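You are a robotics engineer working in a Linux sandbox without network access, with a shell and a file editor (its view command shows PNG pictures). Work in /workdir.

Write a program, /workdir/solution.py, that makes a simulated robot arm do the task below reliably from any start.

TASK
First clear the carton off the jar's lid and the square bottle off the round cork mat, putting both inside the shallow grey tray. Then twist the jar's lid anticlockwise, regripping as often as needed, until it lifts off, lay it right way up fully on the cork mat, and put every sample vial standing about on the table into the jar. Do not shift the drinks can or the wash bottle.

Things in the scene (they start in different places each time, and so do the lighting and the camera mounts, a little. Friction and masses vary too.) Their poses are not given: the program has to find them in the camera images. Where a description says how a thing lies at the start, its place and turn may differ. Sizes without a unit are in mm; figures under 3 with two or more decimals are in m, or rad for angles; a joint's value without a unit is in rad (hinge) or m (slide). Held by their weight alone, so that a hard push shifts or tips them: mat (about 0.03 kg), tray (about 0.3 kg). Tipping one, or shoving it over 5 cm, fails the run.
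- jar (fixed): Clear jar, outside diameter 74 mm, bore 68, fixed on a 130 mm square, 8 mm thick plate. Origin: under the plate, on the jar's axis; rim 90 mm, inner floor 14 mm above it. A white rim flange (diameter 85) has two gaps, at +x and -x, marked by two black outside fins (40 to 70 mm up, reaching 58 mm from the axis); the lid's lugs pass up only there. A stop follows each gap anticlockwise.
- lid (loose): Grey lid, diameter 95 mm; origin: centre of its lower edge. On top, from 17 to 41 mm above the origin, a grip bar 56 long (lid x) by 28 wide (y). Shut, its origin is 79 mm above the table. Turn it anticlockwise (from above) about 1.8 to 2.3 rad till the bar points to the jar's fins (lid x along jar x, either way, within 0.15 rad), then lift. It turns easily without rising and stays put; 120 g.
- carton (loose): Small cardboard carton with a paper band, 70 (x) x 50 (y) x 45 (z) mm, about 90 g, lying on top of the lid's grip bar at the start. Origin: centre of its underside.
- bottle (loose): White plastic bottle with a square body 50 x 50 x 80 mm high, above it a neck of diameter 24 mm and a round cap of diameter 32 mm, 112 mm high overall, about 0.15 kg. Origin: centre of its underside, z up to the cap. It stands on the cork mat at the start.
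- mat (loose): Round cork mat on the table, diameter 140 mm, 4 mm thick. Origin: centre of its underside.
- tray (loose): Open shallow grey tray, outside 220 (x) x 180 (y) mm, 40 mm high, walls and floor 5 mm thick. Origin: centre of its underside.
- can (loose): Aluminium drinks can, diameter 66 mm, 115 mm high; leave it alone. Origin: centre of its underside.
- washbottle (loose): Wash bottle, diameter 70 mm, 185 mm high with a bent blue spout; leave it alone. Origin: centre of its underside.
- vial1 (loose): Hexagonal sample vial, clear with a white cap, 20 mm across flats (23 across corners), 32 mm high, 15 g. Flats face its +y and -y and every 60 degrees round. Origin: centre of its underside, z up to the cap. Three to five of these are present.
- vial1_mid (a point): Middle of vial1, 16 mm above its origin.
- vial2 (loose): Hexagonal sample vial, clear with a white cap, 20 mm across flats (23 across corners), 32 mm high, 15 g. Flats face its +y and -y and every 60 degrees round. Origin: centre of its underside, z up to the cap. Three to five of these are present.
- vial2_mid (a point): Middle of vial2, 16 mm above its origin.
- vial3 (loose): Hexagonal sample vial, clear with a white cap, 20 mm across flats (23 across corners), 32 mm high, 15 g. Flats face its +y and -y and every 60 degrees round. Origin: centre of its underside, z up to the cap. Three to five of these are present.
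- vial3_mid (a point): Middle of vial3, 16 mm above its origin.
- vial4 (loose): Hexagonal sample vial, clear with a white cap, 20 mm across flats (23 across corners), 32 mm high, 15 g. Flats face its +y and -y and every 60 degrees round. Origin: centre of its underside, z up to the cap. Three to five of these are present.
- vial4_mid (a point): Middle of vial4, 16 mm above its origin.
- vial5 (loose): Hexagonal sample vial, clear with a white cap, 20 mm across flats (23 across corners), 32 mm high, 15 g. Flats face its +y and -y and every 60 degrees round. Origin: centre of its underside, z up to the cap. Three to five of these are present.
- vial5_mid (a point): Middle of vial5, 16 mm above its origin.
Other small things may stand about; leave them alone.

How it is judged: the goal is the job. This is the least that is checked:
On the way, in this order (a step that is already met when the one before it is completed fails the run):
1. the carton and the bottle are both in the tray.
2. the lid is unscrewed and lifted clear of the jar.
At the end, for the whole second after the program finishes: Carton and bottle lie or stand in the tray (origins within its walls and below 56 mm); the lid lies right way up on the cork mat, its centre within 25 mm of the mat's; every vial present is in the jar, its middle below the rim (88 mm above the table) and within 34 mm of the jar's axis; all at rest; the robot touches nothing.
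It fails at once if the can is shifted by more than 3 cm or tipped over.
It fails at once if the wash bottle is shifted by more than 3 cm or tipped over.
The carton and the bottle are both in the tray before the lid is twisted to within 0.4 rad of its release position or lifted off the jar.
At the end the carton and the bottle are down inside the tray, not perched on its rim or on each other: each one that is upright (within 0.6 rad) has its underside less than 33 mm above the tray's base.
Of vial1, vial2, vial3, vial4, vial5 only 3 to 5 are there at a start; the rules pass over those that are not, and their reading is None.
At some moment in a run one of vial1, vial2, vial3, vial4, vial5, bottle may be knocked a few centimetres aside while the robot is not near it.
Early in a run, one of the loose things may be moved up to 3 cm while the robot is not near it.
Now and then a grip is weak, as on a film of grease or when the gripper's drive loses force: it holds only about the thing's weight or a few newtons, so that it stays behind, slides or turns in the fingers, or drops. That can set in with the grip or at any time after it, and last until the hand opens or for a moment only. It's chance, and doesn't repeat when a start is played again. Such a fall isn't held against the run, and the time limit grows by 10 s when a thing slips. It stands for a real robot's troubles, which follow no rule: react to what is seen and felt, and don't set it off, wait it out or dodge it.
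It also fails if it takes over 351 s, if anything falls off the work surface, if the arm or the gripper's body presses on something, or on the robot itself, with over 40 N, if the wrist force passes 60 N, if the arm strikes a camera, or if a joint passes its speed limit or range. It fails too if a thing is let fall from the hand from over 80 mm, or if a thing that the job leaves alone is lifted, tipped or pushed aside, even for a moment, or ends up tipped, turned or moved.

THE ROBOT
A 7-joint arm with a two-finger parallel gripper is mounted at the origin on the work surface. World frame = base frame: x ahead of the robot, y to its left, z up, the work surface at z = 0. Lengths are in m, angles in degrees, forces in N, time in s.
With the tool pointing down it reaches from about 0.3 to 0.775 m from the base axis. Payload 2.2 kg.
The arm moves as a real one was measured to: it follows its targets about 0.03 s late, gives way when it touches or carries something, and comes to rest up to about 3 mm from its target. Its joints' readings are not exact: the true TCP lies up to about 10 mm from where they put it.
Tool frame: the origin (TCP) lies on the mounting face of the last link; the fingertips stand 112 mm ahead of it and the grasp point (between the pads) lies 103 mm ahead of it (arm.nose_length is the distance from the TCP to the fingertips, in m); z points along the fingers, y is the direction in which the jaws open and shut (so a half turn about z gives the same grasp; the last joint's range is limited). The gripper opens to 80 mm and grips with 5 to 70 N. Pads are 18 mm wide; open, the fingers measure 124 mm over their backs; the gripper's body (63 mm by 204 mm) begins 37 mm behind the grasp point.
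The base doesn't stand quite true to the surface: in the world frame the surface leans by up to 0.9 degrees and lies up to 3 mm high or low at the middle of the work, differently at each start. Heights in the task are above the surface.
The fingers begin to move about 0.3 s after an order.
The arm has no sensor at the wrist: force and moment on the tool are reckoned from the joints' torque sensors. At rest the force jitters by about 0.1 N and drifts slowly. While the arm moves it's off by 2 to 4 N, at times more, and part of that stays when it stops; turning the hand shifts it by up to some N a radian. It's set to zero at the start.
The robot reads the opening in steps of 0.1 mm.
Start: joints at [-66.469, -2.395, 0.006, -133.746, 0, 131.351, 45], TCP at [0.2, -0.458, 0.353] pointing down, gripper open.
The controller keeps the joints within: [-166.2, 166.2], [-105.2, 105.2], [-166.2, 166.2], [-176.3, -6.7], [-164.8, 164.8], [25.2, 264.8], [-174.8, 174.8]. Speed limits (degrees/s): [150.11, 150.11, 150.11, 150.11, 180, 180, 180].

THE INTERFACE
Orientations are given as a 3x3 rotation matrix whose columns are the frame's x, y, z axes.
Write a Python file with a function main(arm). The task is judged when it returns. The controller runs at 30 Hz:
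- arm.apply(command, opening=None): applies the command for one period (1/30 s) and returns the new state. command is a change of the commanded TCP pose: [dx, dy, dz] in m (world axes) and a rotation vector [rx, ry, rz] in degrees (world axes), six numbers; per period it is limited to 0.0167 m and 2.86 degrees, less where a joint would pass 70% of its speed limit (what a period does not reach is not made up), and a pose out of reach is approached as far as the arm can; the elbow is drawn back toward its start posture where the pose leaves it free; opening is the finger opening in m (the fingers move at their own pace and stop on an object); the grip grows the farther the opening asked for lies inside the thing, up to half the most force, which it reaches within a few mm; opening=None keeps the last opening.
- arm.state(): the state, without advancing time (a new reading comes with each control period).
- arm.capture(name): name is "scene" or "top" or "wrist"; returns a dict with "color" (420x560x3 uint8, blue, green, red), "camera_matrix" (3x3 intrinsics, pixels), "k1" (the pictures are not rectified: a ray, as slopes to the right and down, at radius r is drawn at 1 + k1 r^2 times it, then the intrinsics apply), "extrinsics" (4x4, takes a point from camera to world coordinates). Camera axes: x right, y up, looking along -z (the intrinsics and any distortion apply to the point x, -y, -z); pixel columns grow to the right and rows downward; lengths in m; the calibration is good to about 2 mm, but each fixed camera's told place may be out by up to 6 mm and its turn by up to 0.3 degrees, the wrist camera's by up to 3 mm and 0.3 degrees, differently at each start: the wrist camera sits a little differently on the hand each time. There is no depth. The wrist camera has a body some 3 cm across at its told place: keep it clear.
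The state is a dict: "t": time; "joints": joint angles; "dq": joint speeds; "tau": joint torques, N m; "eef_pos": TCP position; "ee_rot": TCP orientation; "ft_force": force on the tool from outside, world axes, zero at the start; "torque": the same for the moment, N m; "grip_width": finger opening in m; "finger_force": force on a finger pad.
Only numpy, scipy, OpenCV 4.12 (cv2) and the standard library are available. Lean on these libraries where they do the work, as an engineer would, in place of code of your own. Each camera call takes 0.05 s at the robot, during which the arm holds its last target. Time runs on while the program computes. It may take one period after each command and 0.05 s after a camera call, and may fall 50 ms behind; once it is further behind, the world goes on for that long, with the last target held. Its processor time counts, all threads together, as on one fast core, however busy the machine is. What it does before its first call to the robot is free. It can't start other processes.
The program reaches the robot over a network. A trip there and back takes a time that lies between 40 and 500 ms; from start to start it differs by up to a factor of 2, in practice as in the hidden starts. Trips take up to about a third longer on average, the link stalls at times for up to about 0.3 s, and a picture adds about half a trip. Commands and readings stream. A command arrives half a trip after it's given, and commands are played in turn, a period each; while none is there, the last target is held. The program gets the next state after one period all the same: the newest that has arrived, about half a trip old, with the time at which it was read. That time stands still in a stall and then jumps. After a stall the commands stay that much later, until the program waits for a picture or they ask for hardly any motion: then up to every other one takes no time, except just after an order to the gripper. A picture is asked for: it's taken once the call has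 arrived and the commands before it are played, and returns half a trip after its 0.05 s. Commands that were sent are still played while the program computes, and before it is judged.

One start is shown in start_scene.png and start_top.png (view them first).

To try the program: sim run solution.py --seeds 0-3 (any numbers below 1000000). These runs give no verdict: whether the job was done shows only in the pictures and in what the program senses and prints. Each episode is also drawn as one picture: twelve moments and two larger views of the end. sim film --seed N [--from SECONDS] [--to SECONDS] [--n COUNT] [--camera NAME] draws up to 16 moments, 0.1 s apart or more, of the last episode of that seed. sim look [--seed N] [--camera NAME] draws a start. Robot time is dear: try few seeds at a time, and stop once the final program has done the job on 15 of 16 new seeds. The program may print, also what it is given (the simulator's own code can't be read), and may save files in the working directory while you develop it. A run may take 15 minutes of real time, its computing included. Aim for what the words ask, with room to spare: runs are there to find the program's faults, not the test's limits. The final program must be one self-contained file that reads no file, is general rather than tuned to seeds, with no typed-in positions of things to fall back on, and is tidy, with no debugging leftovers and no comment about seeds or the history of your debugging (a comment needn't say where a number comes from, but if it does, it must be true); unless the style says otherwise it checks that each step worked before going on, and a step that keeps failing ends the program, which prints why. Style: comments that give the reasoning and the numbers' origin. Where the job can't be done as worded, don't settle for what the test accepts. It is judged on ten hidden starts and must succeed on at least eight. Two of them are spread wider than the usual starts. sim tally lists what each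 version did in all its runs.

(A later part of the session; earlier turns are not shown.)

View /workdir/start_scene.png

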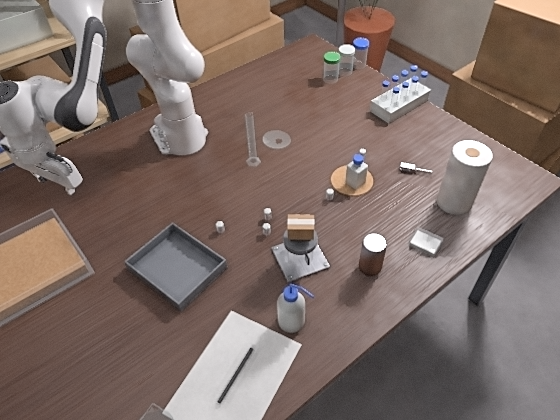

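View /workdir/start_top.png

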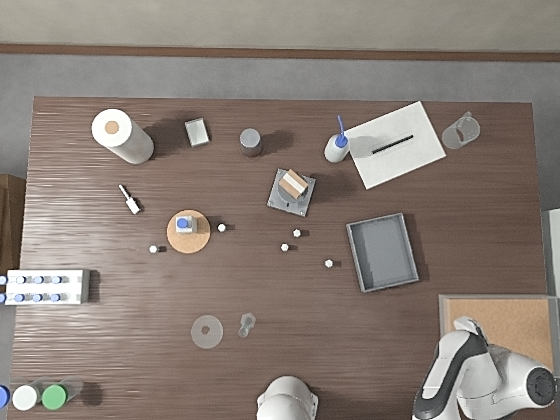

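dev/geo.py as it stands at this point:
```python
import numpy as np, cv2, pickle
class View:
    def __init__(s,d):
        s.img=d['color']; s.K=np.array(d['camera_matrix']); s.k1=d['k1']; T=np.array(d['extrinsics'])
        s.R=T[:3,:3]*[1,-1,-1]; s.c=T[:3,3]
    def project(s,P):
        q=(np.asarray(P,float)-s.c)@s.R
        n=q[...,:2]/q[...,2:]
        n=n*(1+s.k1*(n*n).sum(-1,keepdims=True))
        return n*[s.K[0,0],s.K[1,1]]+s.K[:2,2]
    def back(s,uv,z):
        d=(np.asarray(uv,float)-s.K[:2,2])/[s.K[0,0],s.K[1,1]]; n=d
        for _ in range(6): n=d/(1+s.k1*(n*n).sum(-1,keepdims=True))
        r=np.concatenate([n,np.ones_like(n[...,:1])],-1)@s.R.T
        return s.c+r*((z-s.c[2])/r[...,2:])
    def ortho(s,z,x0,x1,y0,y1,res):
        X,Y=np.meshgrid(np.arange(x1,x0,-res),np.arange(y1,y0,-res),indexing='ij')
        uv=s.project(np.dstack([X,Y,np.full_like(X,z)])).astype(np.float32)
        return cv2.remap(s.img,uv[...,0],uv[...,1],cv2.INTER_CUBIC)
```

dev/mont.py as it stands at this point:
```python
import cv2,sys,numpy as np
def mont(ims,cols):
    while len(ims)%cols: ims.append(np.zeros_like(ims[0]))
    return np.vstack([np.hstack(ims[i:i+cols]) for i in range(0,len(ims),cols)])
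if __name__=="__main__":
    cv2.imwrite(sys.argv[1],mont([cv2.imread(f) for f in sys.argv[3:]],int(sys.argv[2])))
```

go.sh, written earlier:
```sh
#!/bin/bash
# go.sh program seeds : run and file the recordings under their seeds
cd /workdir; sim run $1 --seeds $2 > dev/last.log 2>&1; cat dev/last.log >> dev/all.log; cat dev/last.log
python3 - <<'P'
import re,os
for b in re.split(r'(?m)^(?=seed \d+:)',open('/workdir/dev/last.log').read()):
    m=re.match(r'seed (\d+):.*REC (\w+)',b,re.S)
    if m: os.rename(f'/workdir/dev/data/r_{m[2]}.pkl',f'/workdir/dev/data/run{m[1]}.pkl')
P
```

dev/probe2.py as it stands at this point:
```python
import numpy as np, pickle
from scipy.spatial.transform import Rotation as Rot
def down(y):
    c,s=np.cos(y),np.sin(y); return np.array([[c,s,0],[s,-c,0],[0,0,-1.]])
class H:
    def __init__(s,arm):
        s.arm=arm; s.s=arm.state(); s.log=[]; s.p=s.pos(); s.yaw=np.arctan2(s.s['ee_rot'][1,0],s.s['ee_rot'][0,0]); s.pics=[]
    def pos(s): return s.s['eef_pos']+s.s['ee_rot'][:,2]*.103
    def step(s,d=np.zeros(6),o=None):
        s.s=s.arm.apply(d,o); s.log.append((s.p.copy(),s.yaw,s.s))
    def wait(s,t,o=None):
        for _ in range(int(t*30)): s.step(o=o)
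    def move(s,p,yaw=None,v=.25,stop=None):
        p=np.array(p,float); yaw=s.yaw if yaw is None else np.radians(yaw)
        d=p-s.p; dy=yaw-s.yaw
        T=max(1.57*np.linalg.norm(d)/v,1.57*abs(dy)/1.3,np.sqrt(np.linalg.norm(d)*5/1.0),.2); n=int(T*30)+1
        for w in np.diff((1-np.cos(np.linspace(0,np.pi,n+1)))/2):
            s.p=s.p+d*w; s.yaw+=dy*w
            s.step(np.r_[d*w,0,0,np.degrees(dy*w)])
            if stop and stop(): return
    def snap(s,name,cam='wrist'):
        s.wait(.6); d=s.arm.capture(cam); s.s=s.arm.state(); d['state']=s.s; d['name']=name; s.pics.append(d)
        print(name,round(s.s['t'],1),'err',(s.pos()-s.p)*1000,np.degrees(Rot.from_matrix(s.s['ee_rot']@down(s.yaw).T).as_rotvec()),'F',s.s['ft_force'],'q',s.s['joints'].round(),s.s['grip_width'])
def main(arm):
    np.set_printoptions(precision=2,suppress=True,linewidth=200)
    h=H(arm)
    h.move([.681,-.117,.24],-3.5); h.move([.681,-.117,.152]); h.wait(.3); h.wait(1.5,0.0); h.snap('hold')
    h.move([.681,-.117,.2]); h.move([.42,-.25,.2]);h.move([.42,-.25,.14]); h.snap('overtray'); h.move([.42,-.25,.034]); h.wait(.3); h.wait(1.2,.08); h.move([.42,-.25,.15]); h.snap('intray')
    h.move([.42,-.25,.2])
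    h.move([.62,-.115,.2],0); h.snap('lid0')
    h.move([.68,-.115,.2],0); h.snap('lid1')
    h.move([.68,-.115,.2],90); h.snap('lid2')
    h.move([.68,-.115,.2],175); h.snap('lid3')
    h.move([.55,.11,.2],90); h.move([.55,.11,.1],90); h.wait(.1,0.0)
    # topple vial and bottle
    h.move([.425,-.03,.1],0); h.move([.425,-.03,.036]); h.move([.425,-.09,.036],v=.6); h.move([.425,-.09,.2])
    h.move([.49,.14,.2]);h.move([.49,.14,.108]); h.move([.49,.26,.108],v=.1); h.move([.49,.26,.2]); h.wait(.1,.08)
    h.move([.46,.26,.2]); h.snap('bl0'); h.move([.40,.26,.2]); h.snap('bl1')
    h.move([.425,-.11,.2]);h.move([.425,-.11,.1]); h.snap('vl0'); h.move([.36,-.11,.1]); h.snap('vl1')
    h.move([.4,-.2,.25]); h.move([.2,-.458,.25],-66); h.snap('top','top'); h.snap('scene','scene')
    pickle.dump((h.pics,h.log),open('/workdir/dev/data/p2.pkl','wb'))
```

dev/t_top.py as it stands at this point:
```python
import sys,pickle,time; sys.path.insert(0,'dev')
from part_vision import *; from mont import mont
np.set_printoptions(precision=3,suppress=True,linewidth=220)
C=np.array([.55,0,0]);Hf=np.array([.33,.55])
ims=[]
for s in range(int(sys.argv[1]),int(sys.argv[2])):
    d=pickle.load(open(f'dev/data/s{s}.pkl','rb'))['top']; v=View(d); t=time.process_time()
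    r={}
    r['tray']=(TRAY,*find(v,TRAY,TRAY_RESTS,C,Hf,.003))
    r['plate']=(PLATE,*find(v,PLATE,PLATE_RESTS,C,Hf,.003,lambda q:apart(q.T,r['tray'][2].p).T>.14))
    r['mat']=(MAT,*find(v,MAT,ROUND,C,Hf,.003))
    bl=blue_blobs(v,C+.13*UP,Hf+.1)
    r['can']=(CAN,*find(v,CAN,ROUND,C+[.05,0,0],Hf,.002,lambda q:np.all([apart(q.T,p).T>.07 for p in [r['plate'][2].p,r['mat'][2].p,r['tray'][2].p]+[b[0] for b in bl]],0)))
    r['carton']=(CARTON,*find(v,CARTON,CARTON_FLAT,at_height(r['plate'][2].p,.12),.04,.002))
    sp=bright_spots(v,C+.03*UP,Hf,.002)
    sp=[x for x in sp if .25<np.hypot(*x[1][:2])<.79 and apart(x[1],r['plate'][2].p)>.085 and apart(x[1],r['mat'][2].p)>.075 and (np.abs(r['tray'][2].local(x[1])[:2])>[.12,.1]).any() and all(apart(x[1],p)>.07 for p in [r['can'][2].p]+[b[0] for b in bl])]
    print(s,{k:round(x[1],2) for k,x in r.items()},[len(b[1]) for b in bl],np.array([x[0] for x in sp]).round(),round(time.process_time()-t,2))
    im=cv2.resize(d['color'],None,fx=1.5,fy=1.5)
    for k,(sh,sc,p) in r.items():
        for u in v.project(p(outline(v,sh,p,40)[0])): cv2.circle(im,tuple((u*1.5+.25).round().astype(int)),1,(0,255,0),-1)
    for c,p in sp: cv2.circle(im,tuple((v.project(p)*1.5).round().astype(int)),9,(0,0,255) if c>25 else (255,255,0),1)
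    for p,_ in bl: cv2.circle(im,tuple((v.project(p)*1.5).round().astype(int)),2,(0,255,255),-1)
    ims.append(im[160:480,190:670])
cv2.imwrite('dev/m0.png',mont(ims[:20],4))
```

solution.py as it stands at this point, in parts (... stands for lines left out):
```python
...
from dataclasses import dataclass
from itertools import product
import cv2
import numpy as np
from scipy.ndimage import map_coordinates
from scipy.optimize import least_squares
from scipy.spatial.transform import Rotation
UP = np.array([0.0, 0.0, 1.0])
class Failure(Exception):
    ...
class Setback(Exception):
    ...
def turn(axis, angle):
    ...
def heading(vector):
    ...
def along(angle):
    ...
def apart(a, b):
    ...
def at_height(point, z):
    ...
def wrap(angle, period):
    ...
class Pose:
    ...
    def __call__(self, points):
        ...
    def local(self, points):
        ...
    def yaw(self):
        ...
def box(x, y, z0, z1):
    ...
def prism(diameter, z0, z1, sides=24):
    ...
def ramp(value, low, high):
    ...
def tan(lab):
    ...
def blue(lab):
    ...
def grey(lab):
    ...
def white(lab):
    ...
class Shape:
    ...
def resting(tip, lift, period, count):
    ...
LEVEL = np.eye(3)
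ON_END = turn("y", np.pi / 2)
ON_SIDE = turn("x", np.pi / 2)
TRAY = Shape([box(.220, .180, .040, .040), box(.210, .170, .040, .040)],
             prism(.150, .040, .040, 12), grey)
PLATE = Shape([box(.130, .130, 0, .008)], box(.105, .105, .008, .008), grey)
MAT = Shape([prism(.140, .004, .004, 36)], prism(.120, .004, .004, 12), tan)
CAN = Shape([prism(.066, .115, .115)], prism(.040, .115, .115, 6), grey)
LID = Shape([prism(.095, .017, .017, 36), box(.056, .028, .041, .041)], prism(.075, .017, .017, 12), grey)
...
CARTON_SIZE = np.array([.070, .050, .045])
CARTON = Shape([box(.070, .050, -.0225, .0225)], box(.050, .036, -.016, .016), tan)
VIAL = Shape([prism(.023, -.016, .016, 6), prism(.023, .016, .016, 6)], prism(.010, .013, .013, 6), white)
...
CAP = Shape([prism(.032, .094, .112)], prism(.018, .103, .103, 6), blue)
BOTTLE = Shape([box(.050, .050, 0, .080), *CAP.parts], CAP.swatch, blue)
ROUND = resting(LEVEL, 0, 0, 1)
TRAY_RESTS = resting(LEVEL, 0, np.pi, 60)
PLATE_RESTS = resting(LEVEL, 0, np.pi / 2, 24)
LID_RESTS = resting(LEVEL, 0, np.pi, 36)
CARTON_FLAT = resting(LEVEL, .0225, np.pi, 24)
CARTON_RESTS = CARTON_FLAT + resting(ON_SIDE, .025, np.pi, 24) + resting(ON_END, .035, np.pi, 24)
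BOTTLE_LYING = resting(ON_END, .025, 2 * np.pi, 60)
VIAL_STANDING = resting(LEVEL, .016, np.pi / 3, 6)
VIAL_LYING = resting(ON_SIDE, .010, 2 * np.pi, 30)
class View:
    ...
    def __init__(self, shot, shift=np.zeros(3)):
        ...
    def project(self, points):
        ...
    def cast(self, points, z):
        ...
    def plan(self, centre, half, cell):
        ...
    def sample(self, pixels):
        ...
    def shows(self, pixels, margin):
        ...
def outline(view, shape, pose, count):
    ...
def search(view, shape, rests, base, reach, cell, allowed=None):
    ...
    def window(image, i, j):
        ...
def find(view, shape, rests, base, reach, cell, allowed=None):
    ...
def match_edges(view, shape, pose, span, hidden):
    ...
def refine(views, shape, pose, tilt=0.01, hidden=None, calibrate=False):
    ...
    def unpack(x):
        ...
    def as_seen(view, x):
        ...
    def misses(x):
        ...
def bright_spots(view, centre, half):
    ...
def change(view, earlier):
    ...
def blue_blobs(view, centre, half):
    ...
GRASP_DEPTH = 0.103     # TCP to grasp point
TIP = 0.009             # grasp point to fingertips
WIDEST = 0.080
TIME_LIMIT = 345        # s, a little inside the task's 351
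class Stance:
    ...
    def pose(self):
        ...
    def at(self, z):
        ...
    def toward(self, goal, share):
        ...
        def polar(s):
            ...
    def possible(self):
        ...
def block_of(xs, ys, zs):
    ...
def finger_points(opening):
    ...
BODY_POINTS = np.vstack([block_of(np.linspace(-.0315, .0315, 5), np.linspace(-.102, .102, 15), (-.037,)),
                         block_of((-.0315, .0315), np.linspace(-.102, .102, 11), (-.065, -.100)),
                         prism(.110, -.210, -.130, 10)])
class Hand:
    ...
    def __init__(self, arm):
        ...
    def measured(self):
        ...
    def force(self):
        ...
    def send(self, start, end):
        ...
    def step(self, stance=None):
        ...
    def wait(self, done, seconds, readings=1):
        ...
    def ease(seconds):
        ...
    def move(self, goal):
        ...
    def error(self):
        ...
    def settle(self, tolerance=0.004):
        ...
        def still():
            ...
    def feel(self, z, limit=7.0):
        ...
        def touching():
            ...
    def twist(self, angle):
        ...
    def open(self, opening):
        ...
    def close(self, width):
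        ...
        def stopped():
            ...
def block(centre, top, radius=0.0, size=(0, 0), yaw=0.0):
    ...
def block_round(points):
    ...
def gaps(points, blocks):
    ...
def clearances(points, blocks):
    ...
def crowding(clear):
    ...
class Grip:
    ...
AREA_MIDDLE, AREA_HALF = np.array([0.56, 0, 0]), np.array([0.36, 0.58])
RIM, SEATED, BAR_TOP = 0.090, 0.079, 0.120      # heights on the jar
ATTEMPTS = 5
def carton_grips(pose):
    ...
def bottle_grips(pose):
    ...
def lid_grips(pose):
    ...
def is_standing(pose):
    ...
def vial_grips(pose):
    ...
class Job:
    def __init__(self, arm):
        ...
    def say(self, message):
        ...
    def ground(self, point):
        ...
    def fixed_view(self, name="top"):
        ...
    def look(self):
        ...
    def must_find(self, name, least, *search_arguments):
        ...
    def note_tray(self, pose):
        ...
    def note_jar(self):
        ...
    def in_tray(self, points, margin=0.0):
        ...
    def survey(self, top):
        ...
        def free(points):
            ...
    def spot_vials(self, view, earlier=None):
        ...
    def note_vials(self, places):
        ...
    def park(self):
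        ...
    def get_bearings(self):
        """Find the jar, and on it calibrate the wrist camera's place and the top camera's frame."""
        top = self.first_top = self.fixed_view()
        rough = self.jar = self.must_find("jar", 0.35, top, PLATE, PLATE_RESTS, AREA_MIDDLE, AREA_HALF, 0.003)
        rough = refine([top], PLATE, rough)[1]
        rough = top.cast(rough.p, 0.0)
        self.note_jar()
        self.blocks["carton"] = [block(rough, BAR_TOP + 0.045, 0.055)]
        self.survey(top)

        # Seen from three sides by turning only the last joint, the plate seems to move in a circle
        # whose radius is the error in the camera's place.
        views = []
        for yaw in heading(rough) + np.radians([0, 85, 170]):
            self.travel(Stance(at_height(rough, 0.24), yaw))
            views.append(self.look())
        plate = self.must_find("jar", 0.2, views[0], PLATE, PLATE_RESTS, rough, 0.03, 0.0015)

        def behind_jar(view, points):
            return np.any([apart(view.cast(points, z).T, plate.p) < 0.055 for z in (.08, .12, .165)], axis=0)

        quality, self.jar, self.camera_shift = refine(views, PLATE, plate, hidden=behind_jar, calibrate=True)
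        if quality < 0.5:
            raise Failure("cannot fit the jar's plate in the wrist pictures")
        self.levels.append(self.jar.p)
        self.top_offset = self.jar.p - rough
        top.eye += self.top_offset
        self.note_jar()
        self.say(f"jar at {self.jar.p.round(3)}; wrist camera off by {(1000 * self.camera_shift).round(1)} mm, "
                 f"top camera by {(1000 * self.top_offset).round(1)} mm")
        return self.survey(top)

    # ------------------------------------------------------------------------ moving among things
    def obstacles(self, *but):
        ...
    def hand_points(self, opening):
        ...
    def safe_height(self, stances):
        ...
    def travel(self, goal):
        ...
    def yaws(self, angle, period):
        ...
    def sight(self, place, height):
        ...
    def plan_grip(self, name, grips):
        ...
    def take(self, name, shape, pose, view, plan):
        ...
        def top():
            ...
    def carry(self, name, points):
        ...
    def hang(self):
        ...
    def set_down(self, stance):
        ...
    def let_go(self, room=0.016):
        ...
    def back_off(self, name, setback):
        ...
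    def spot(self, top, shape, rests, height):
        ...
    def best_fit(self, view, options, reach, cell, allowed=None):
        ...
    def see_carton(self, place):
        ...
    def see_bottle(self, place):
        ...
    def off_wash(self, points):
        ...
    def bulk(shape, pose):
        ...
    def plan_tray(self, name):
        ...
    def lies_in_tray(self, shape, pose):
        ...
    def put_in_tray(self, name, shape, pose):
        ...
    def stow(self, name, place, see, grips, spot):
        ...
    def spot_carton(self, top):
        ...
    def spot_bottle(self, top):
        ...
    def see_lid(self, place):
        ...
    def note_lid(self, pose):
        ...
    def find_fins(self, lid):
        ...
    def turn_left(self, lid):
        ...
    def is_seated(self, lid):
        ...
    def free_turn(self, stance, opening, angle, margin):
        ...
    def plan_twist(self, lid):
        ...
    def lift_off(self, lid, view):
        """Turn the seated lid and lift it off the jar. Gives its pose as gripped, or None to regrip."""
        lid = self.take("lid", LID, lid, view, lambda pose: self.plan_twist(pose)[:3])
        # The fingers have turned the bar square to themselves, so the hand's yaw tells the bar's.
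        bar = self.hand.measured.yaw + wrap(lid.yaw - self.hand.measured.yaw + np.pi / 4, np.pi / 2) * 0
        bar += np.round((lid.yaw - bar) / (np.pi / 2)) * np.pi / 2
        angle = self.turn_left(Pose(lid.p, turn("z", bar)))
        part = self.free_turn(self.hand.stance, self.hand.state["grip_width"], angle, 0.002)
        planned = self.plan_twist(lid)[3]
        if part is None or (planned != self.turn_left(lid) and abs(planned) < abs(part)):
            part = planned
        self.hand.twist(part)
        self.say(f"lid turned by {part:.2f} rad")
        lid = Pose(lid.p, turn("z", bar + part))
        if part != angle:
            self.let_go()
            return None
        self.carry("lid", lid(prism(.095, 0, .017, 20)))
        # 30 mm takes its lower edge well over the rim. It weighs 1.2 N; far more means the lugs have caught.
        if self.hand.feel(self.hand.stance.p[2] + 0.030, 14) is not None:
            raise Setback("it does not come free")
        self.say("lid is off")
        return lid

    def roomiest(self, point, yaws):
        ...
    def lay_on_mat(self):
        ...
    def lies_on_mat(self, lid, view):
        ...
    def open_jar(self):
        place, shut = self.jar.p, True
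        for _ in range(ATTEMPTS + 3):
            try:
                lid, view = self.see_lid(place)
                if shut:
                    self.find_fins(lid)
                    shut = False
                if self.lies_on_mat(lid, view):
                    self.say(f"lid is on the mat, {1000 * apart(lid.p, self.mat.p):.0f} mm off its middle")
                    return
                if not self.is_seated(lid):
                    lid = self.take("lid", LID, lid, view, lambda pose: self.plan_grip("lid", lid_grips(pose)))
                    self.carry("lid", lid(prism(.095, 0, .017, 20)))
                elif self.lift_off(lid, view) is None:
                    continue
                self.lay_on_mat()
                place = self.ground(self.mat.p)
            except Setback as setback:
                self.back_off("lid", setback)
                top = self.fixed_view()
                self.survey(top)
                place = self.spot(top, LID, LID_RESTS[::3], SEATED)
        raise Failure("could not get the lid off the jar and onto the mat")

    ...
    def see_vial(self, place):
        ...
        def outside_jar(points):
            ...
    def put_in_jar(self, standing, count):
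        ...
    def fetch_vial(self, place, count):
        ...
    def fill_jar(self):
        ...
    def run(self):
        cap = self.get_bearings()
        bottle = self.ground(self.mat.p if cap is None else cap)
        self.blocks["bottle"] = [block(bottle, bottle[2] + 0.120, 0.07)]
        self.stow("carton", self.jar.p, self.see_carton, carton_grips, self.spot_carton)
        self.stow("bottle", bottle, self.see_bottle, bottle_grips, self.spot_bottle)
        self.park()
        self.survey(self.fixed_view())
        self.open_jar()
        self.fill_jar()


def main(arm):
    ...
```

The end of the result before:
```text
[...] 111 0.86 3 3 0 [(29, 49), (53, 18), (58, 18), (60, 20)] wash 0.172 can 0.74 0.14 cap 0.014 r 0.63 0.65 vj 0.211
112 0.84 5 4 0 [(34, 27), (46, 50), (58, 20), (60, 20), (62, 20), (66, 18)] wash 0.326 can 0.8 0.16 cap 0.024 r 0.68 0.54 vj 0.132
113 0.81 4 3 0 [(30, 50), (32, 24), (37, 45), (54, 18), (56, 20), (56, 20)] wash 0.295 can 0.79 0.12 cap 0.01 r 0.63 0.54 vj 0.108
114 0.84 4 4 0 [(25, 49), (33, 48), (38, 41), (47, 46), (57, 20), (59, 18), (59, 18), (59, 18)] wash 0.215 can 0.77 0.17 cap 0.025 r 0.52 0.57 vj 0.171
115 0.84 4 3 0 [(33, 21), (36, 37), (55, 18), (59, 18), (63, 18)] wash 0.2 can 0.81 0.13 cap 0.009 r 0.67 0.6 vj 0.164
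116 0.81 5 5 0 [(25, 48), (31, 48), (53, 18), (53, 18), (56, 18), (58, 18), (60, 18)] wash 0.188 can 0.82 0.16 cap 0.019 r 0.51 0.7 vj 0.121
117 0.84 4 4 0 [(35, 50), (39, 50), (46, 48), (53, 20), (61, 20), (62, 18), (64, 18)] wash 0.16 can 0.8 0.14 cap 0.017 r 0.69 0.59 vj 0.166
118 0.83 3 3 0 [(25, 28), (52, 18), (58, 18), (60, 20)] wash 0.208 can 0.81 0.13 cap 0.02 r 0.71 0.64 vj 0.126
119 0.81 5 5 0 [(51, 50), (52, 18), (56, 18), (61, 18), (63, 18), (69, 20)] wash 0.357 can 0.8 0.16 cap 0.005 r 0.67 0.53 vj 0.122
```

```bash
cd /workdir; python3 - <<'E'
s=open('solution.py').read()
a=s.index("        # The fingers have turned the bar square"); b=s.index("        self.carry(\"lid\", lid(prism(.095, 0, .017, 20)))\n        # 30 mm")
s=s[:a]+'''        angle = self.plan_twist(lid)[3]
        self.hand.twist(angle)
        self.say(f"lid turned by {angle:.2f} rad")
        lid = Pose(lid.p, turn("z", angle) @ lid.R)
        if abs(self.turn_left(lid)) > 0.02:
            self.let_go()
            return None
'''+s[b:]
s=s.replace('''        self.survey(top)

        # Seen from three''','''        self.survey(top)
        self.blocks["bottle"] = [block(self.mat.p, 0.120, 0.07)]        # somewhere on the mat

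        # Seen from three''')
s=s.replace('''        self.blocks["bottle"] = [block(bottle, bottle[2] + 0.120, 0.07)]\n''','')
open('solution.py','w').write(s)
E
time dev/go.sh dev/harness.py 2
```

```text
seed 2: ran (118.56 s, 3.39 s of it while the program computed)
  peaks (forces smoothed over 0.04 s; joint_speed as a share of its limit): {'wrist_N': 14.17, 'joint_speed': 0.42}
  printed:
     11.3 s  jar at [ 0.68  -0.114  0.005]; wrist camera off by [-0.5 -3.6 -0.2] mm, top camera by [-1.4  4.1  4.8] mm
     13.2 s     fit CARTON 0.75 [ 0.6807 -0.1153  0.1481] up[-0.01  0.    1.  ]
     19.3 s     took [ 0.6808 -0.1152  0.148 ] up[-0.01 -0.01  1.  ] hand [ 0.6808 -0.1152  0.148 ] yaw 176 lean 0.0 w 0.0496 F [-3.8  0.2  1.3]
                touch 11.3 short
     26.6 s     fit CARTON 0.78 [ 0.489  -0.2284  0.0291] up[-0.01 -0.02  1.  ]
     26.6 s  carton is in the tray
     30.3 s     fit CAP 0.78 [0.5025 0.1772 0.0048] up[0.15 0.03 0.99]
     30.3 s     fit BOTTLE 0.32 [0.4129 0.1285 0.0392] up[-0.99 -0.02 -0.14]
     36.1 s     took [0.5088 0.1791 0.0086] up[0.21 0.03 0.98] hand [0.4867 0.1764 0.1092] yaw 165 lean 0.0 w 0.0312 F [-3.7 -1.2 -1.1]
     47.6 s     fit CAP 0.82 [ 0.4194 -0.2858  0.0003] up[ 0.23 -0.03  0.97]
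     47.6 s     fit BOTTLE 0.41 [ 0.496  -0.2874  0.0459] up[-0.92  0.06  0.38]
     52.4 s     took [ 0.417  -0.2861  0.0032] up[ 0.22 -0.    0.98] hand [ 0.3945 -0.2827  0.1036] yaw 150 lean 0.0 w 0.0310 F [-2.8  0.4 -0. ]
     58.1 s     fit CAP 0.83 [ 0.3861 -0.2421 -0.0007] up[0.08 0.05 1.  ]
     58.1 s     fit BOTTLE 0.36 [ 0.4028 -0.3417  0.0411] up[-1.    0.03 -0.01]
     58.1 s  bottle is in the tray
     68.4 s     fit LID 0.66 [ 0.6791 -0.1144  0.0841] up[-0.01 -0.02  1.  ]
     75.1 s     took [ 0.6785 -0.114   0.0835] up[ 0.   -0.02  1.  ] hand [ 0.6782 -0.1133  0.1155] yaw 16 lean 0.0 w 0.0279 F [-1.1  2.4  2.3]
     77.7 s  lid turned by 1.13 rad
     79.9 s     fit LID 0.65 [ 0.6785 -0.1129  0.0833] up[ 0.04 -0.02  1.  ]
     86.6 s     took [ 0.6783 -0.1125  0.0833] up[ 0.01 -0.    1.  ] hand [ 0.6781 -0.1129  0.1153] yaw -8 lean 0.0 w 0.0558 F [-0.2  2.4 -0.6]
     89.1 s  lid turned by 1.05 rad
     91.7 s  lid is off
                touch 12.6 short
    100.2 s     fit LID 0.71 [0.4623 0.1837 0.0085] up[-0.02 -0.01  1.  ]
    100.2 s     fit MAT 0.88 [0.4582 0.1819 0.0049] up[0.01 0.01 1.  ]
    100.2 s  lid is on the mat, 4 mm off its middle
    105.1 s  3 vials seen
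    111.7 s     fit VIAL 0.83 [0.5083 0.3988 0.0318] up[-0.01  0.02  1.  ]
    117.0 s     took [0.5076 0.3992 0.0285] up[0.   0.01 1.  ] hand [0.5076 0.3992 0.0415] yaw -38 lean 0.0 w 0.0195 F [-1.3 -1.4  1.3]
    Traceback (most recent call last):
      File "/workdir/dev/harness.py", line 34, in run
        try: S.main(r)
             ~~~~~~^^^
      File "/workdir/solution.py", line 1285, in main
        job.run()
        ~~~~~~~^^
      File "/workdir/solution.py", line 1278, in run
        self.fill_jar()
        ~~~~~~~~~~~~~^^
      File "/workdir/solution.py", line 1249, in fill_jar
        if self.fetch_vial(place, count):
           ~~~~~~~~~~~~~~~^^^^^^^^^^^^^^
      File "/workdir/solution.py", line 1234, in fetch_vial
        self.put_in_jar(standing, count)
        ~~~~~~~~~~~~~~~^^^^^^^^^^^^^^^^^
      File "/workdir/solution.py", line 1205, in put_in_jar
        spots = [(0.017, RIM + TIP + 0.002)] * 5 * standing + [(0.0, RIM + TIP - 0.022)]
                ~~~~~~~~~~~~~~~~~~~~~~~~~~~~~~~~~^~~~~~~~~~
    TypeError: can't multiply sequence by non-int of type 'numpy.bool'
    
    REC ad41b1
seed 2 drawn, picture: /workdir/pics/film_20_2.png
1 run

real	1m53.613s
user	0m0.050s
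sys	0m0.008s
```

```bash
cd /workdir; wc -l solution.py dev/part*; python3 - <<'E'
import sys; sys.path.insert(0,'dev')
from geo import *; from mont import mont
P,L,F=pickle.load(open('dev/data/run2.pkl','rb'))
W=[p for p in P if p['name']=='wrist'][4:]
ims=[]
for p in W:
    im=cv2.resize(p['color'],None,fx=.8,fy=.8,interpolation=cv2.INTER_AREA); cv2.putText(im,f"{p['t']:.1f}",(5,20),0,.6,(0,255,255),2); ims.append(im)
D={p['name']:p for p in pickle.load(open('dev/data/p2.pkl','rb'))[0]}
ims.append(View(D['bl1']).ortho(.031,.45,.534,.29,.402,.00025)[:336,:448])
cv2.imwrite('dev/m0.png',mont(ims,4))
E
```

View /workdir/dev/m0.png

```text
  1288 solution.py
   937 dev/part_task.py
   358 dev/part_vision.py
  2583 total
```

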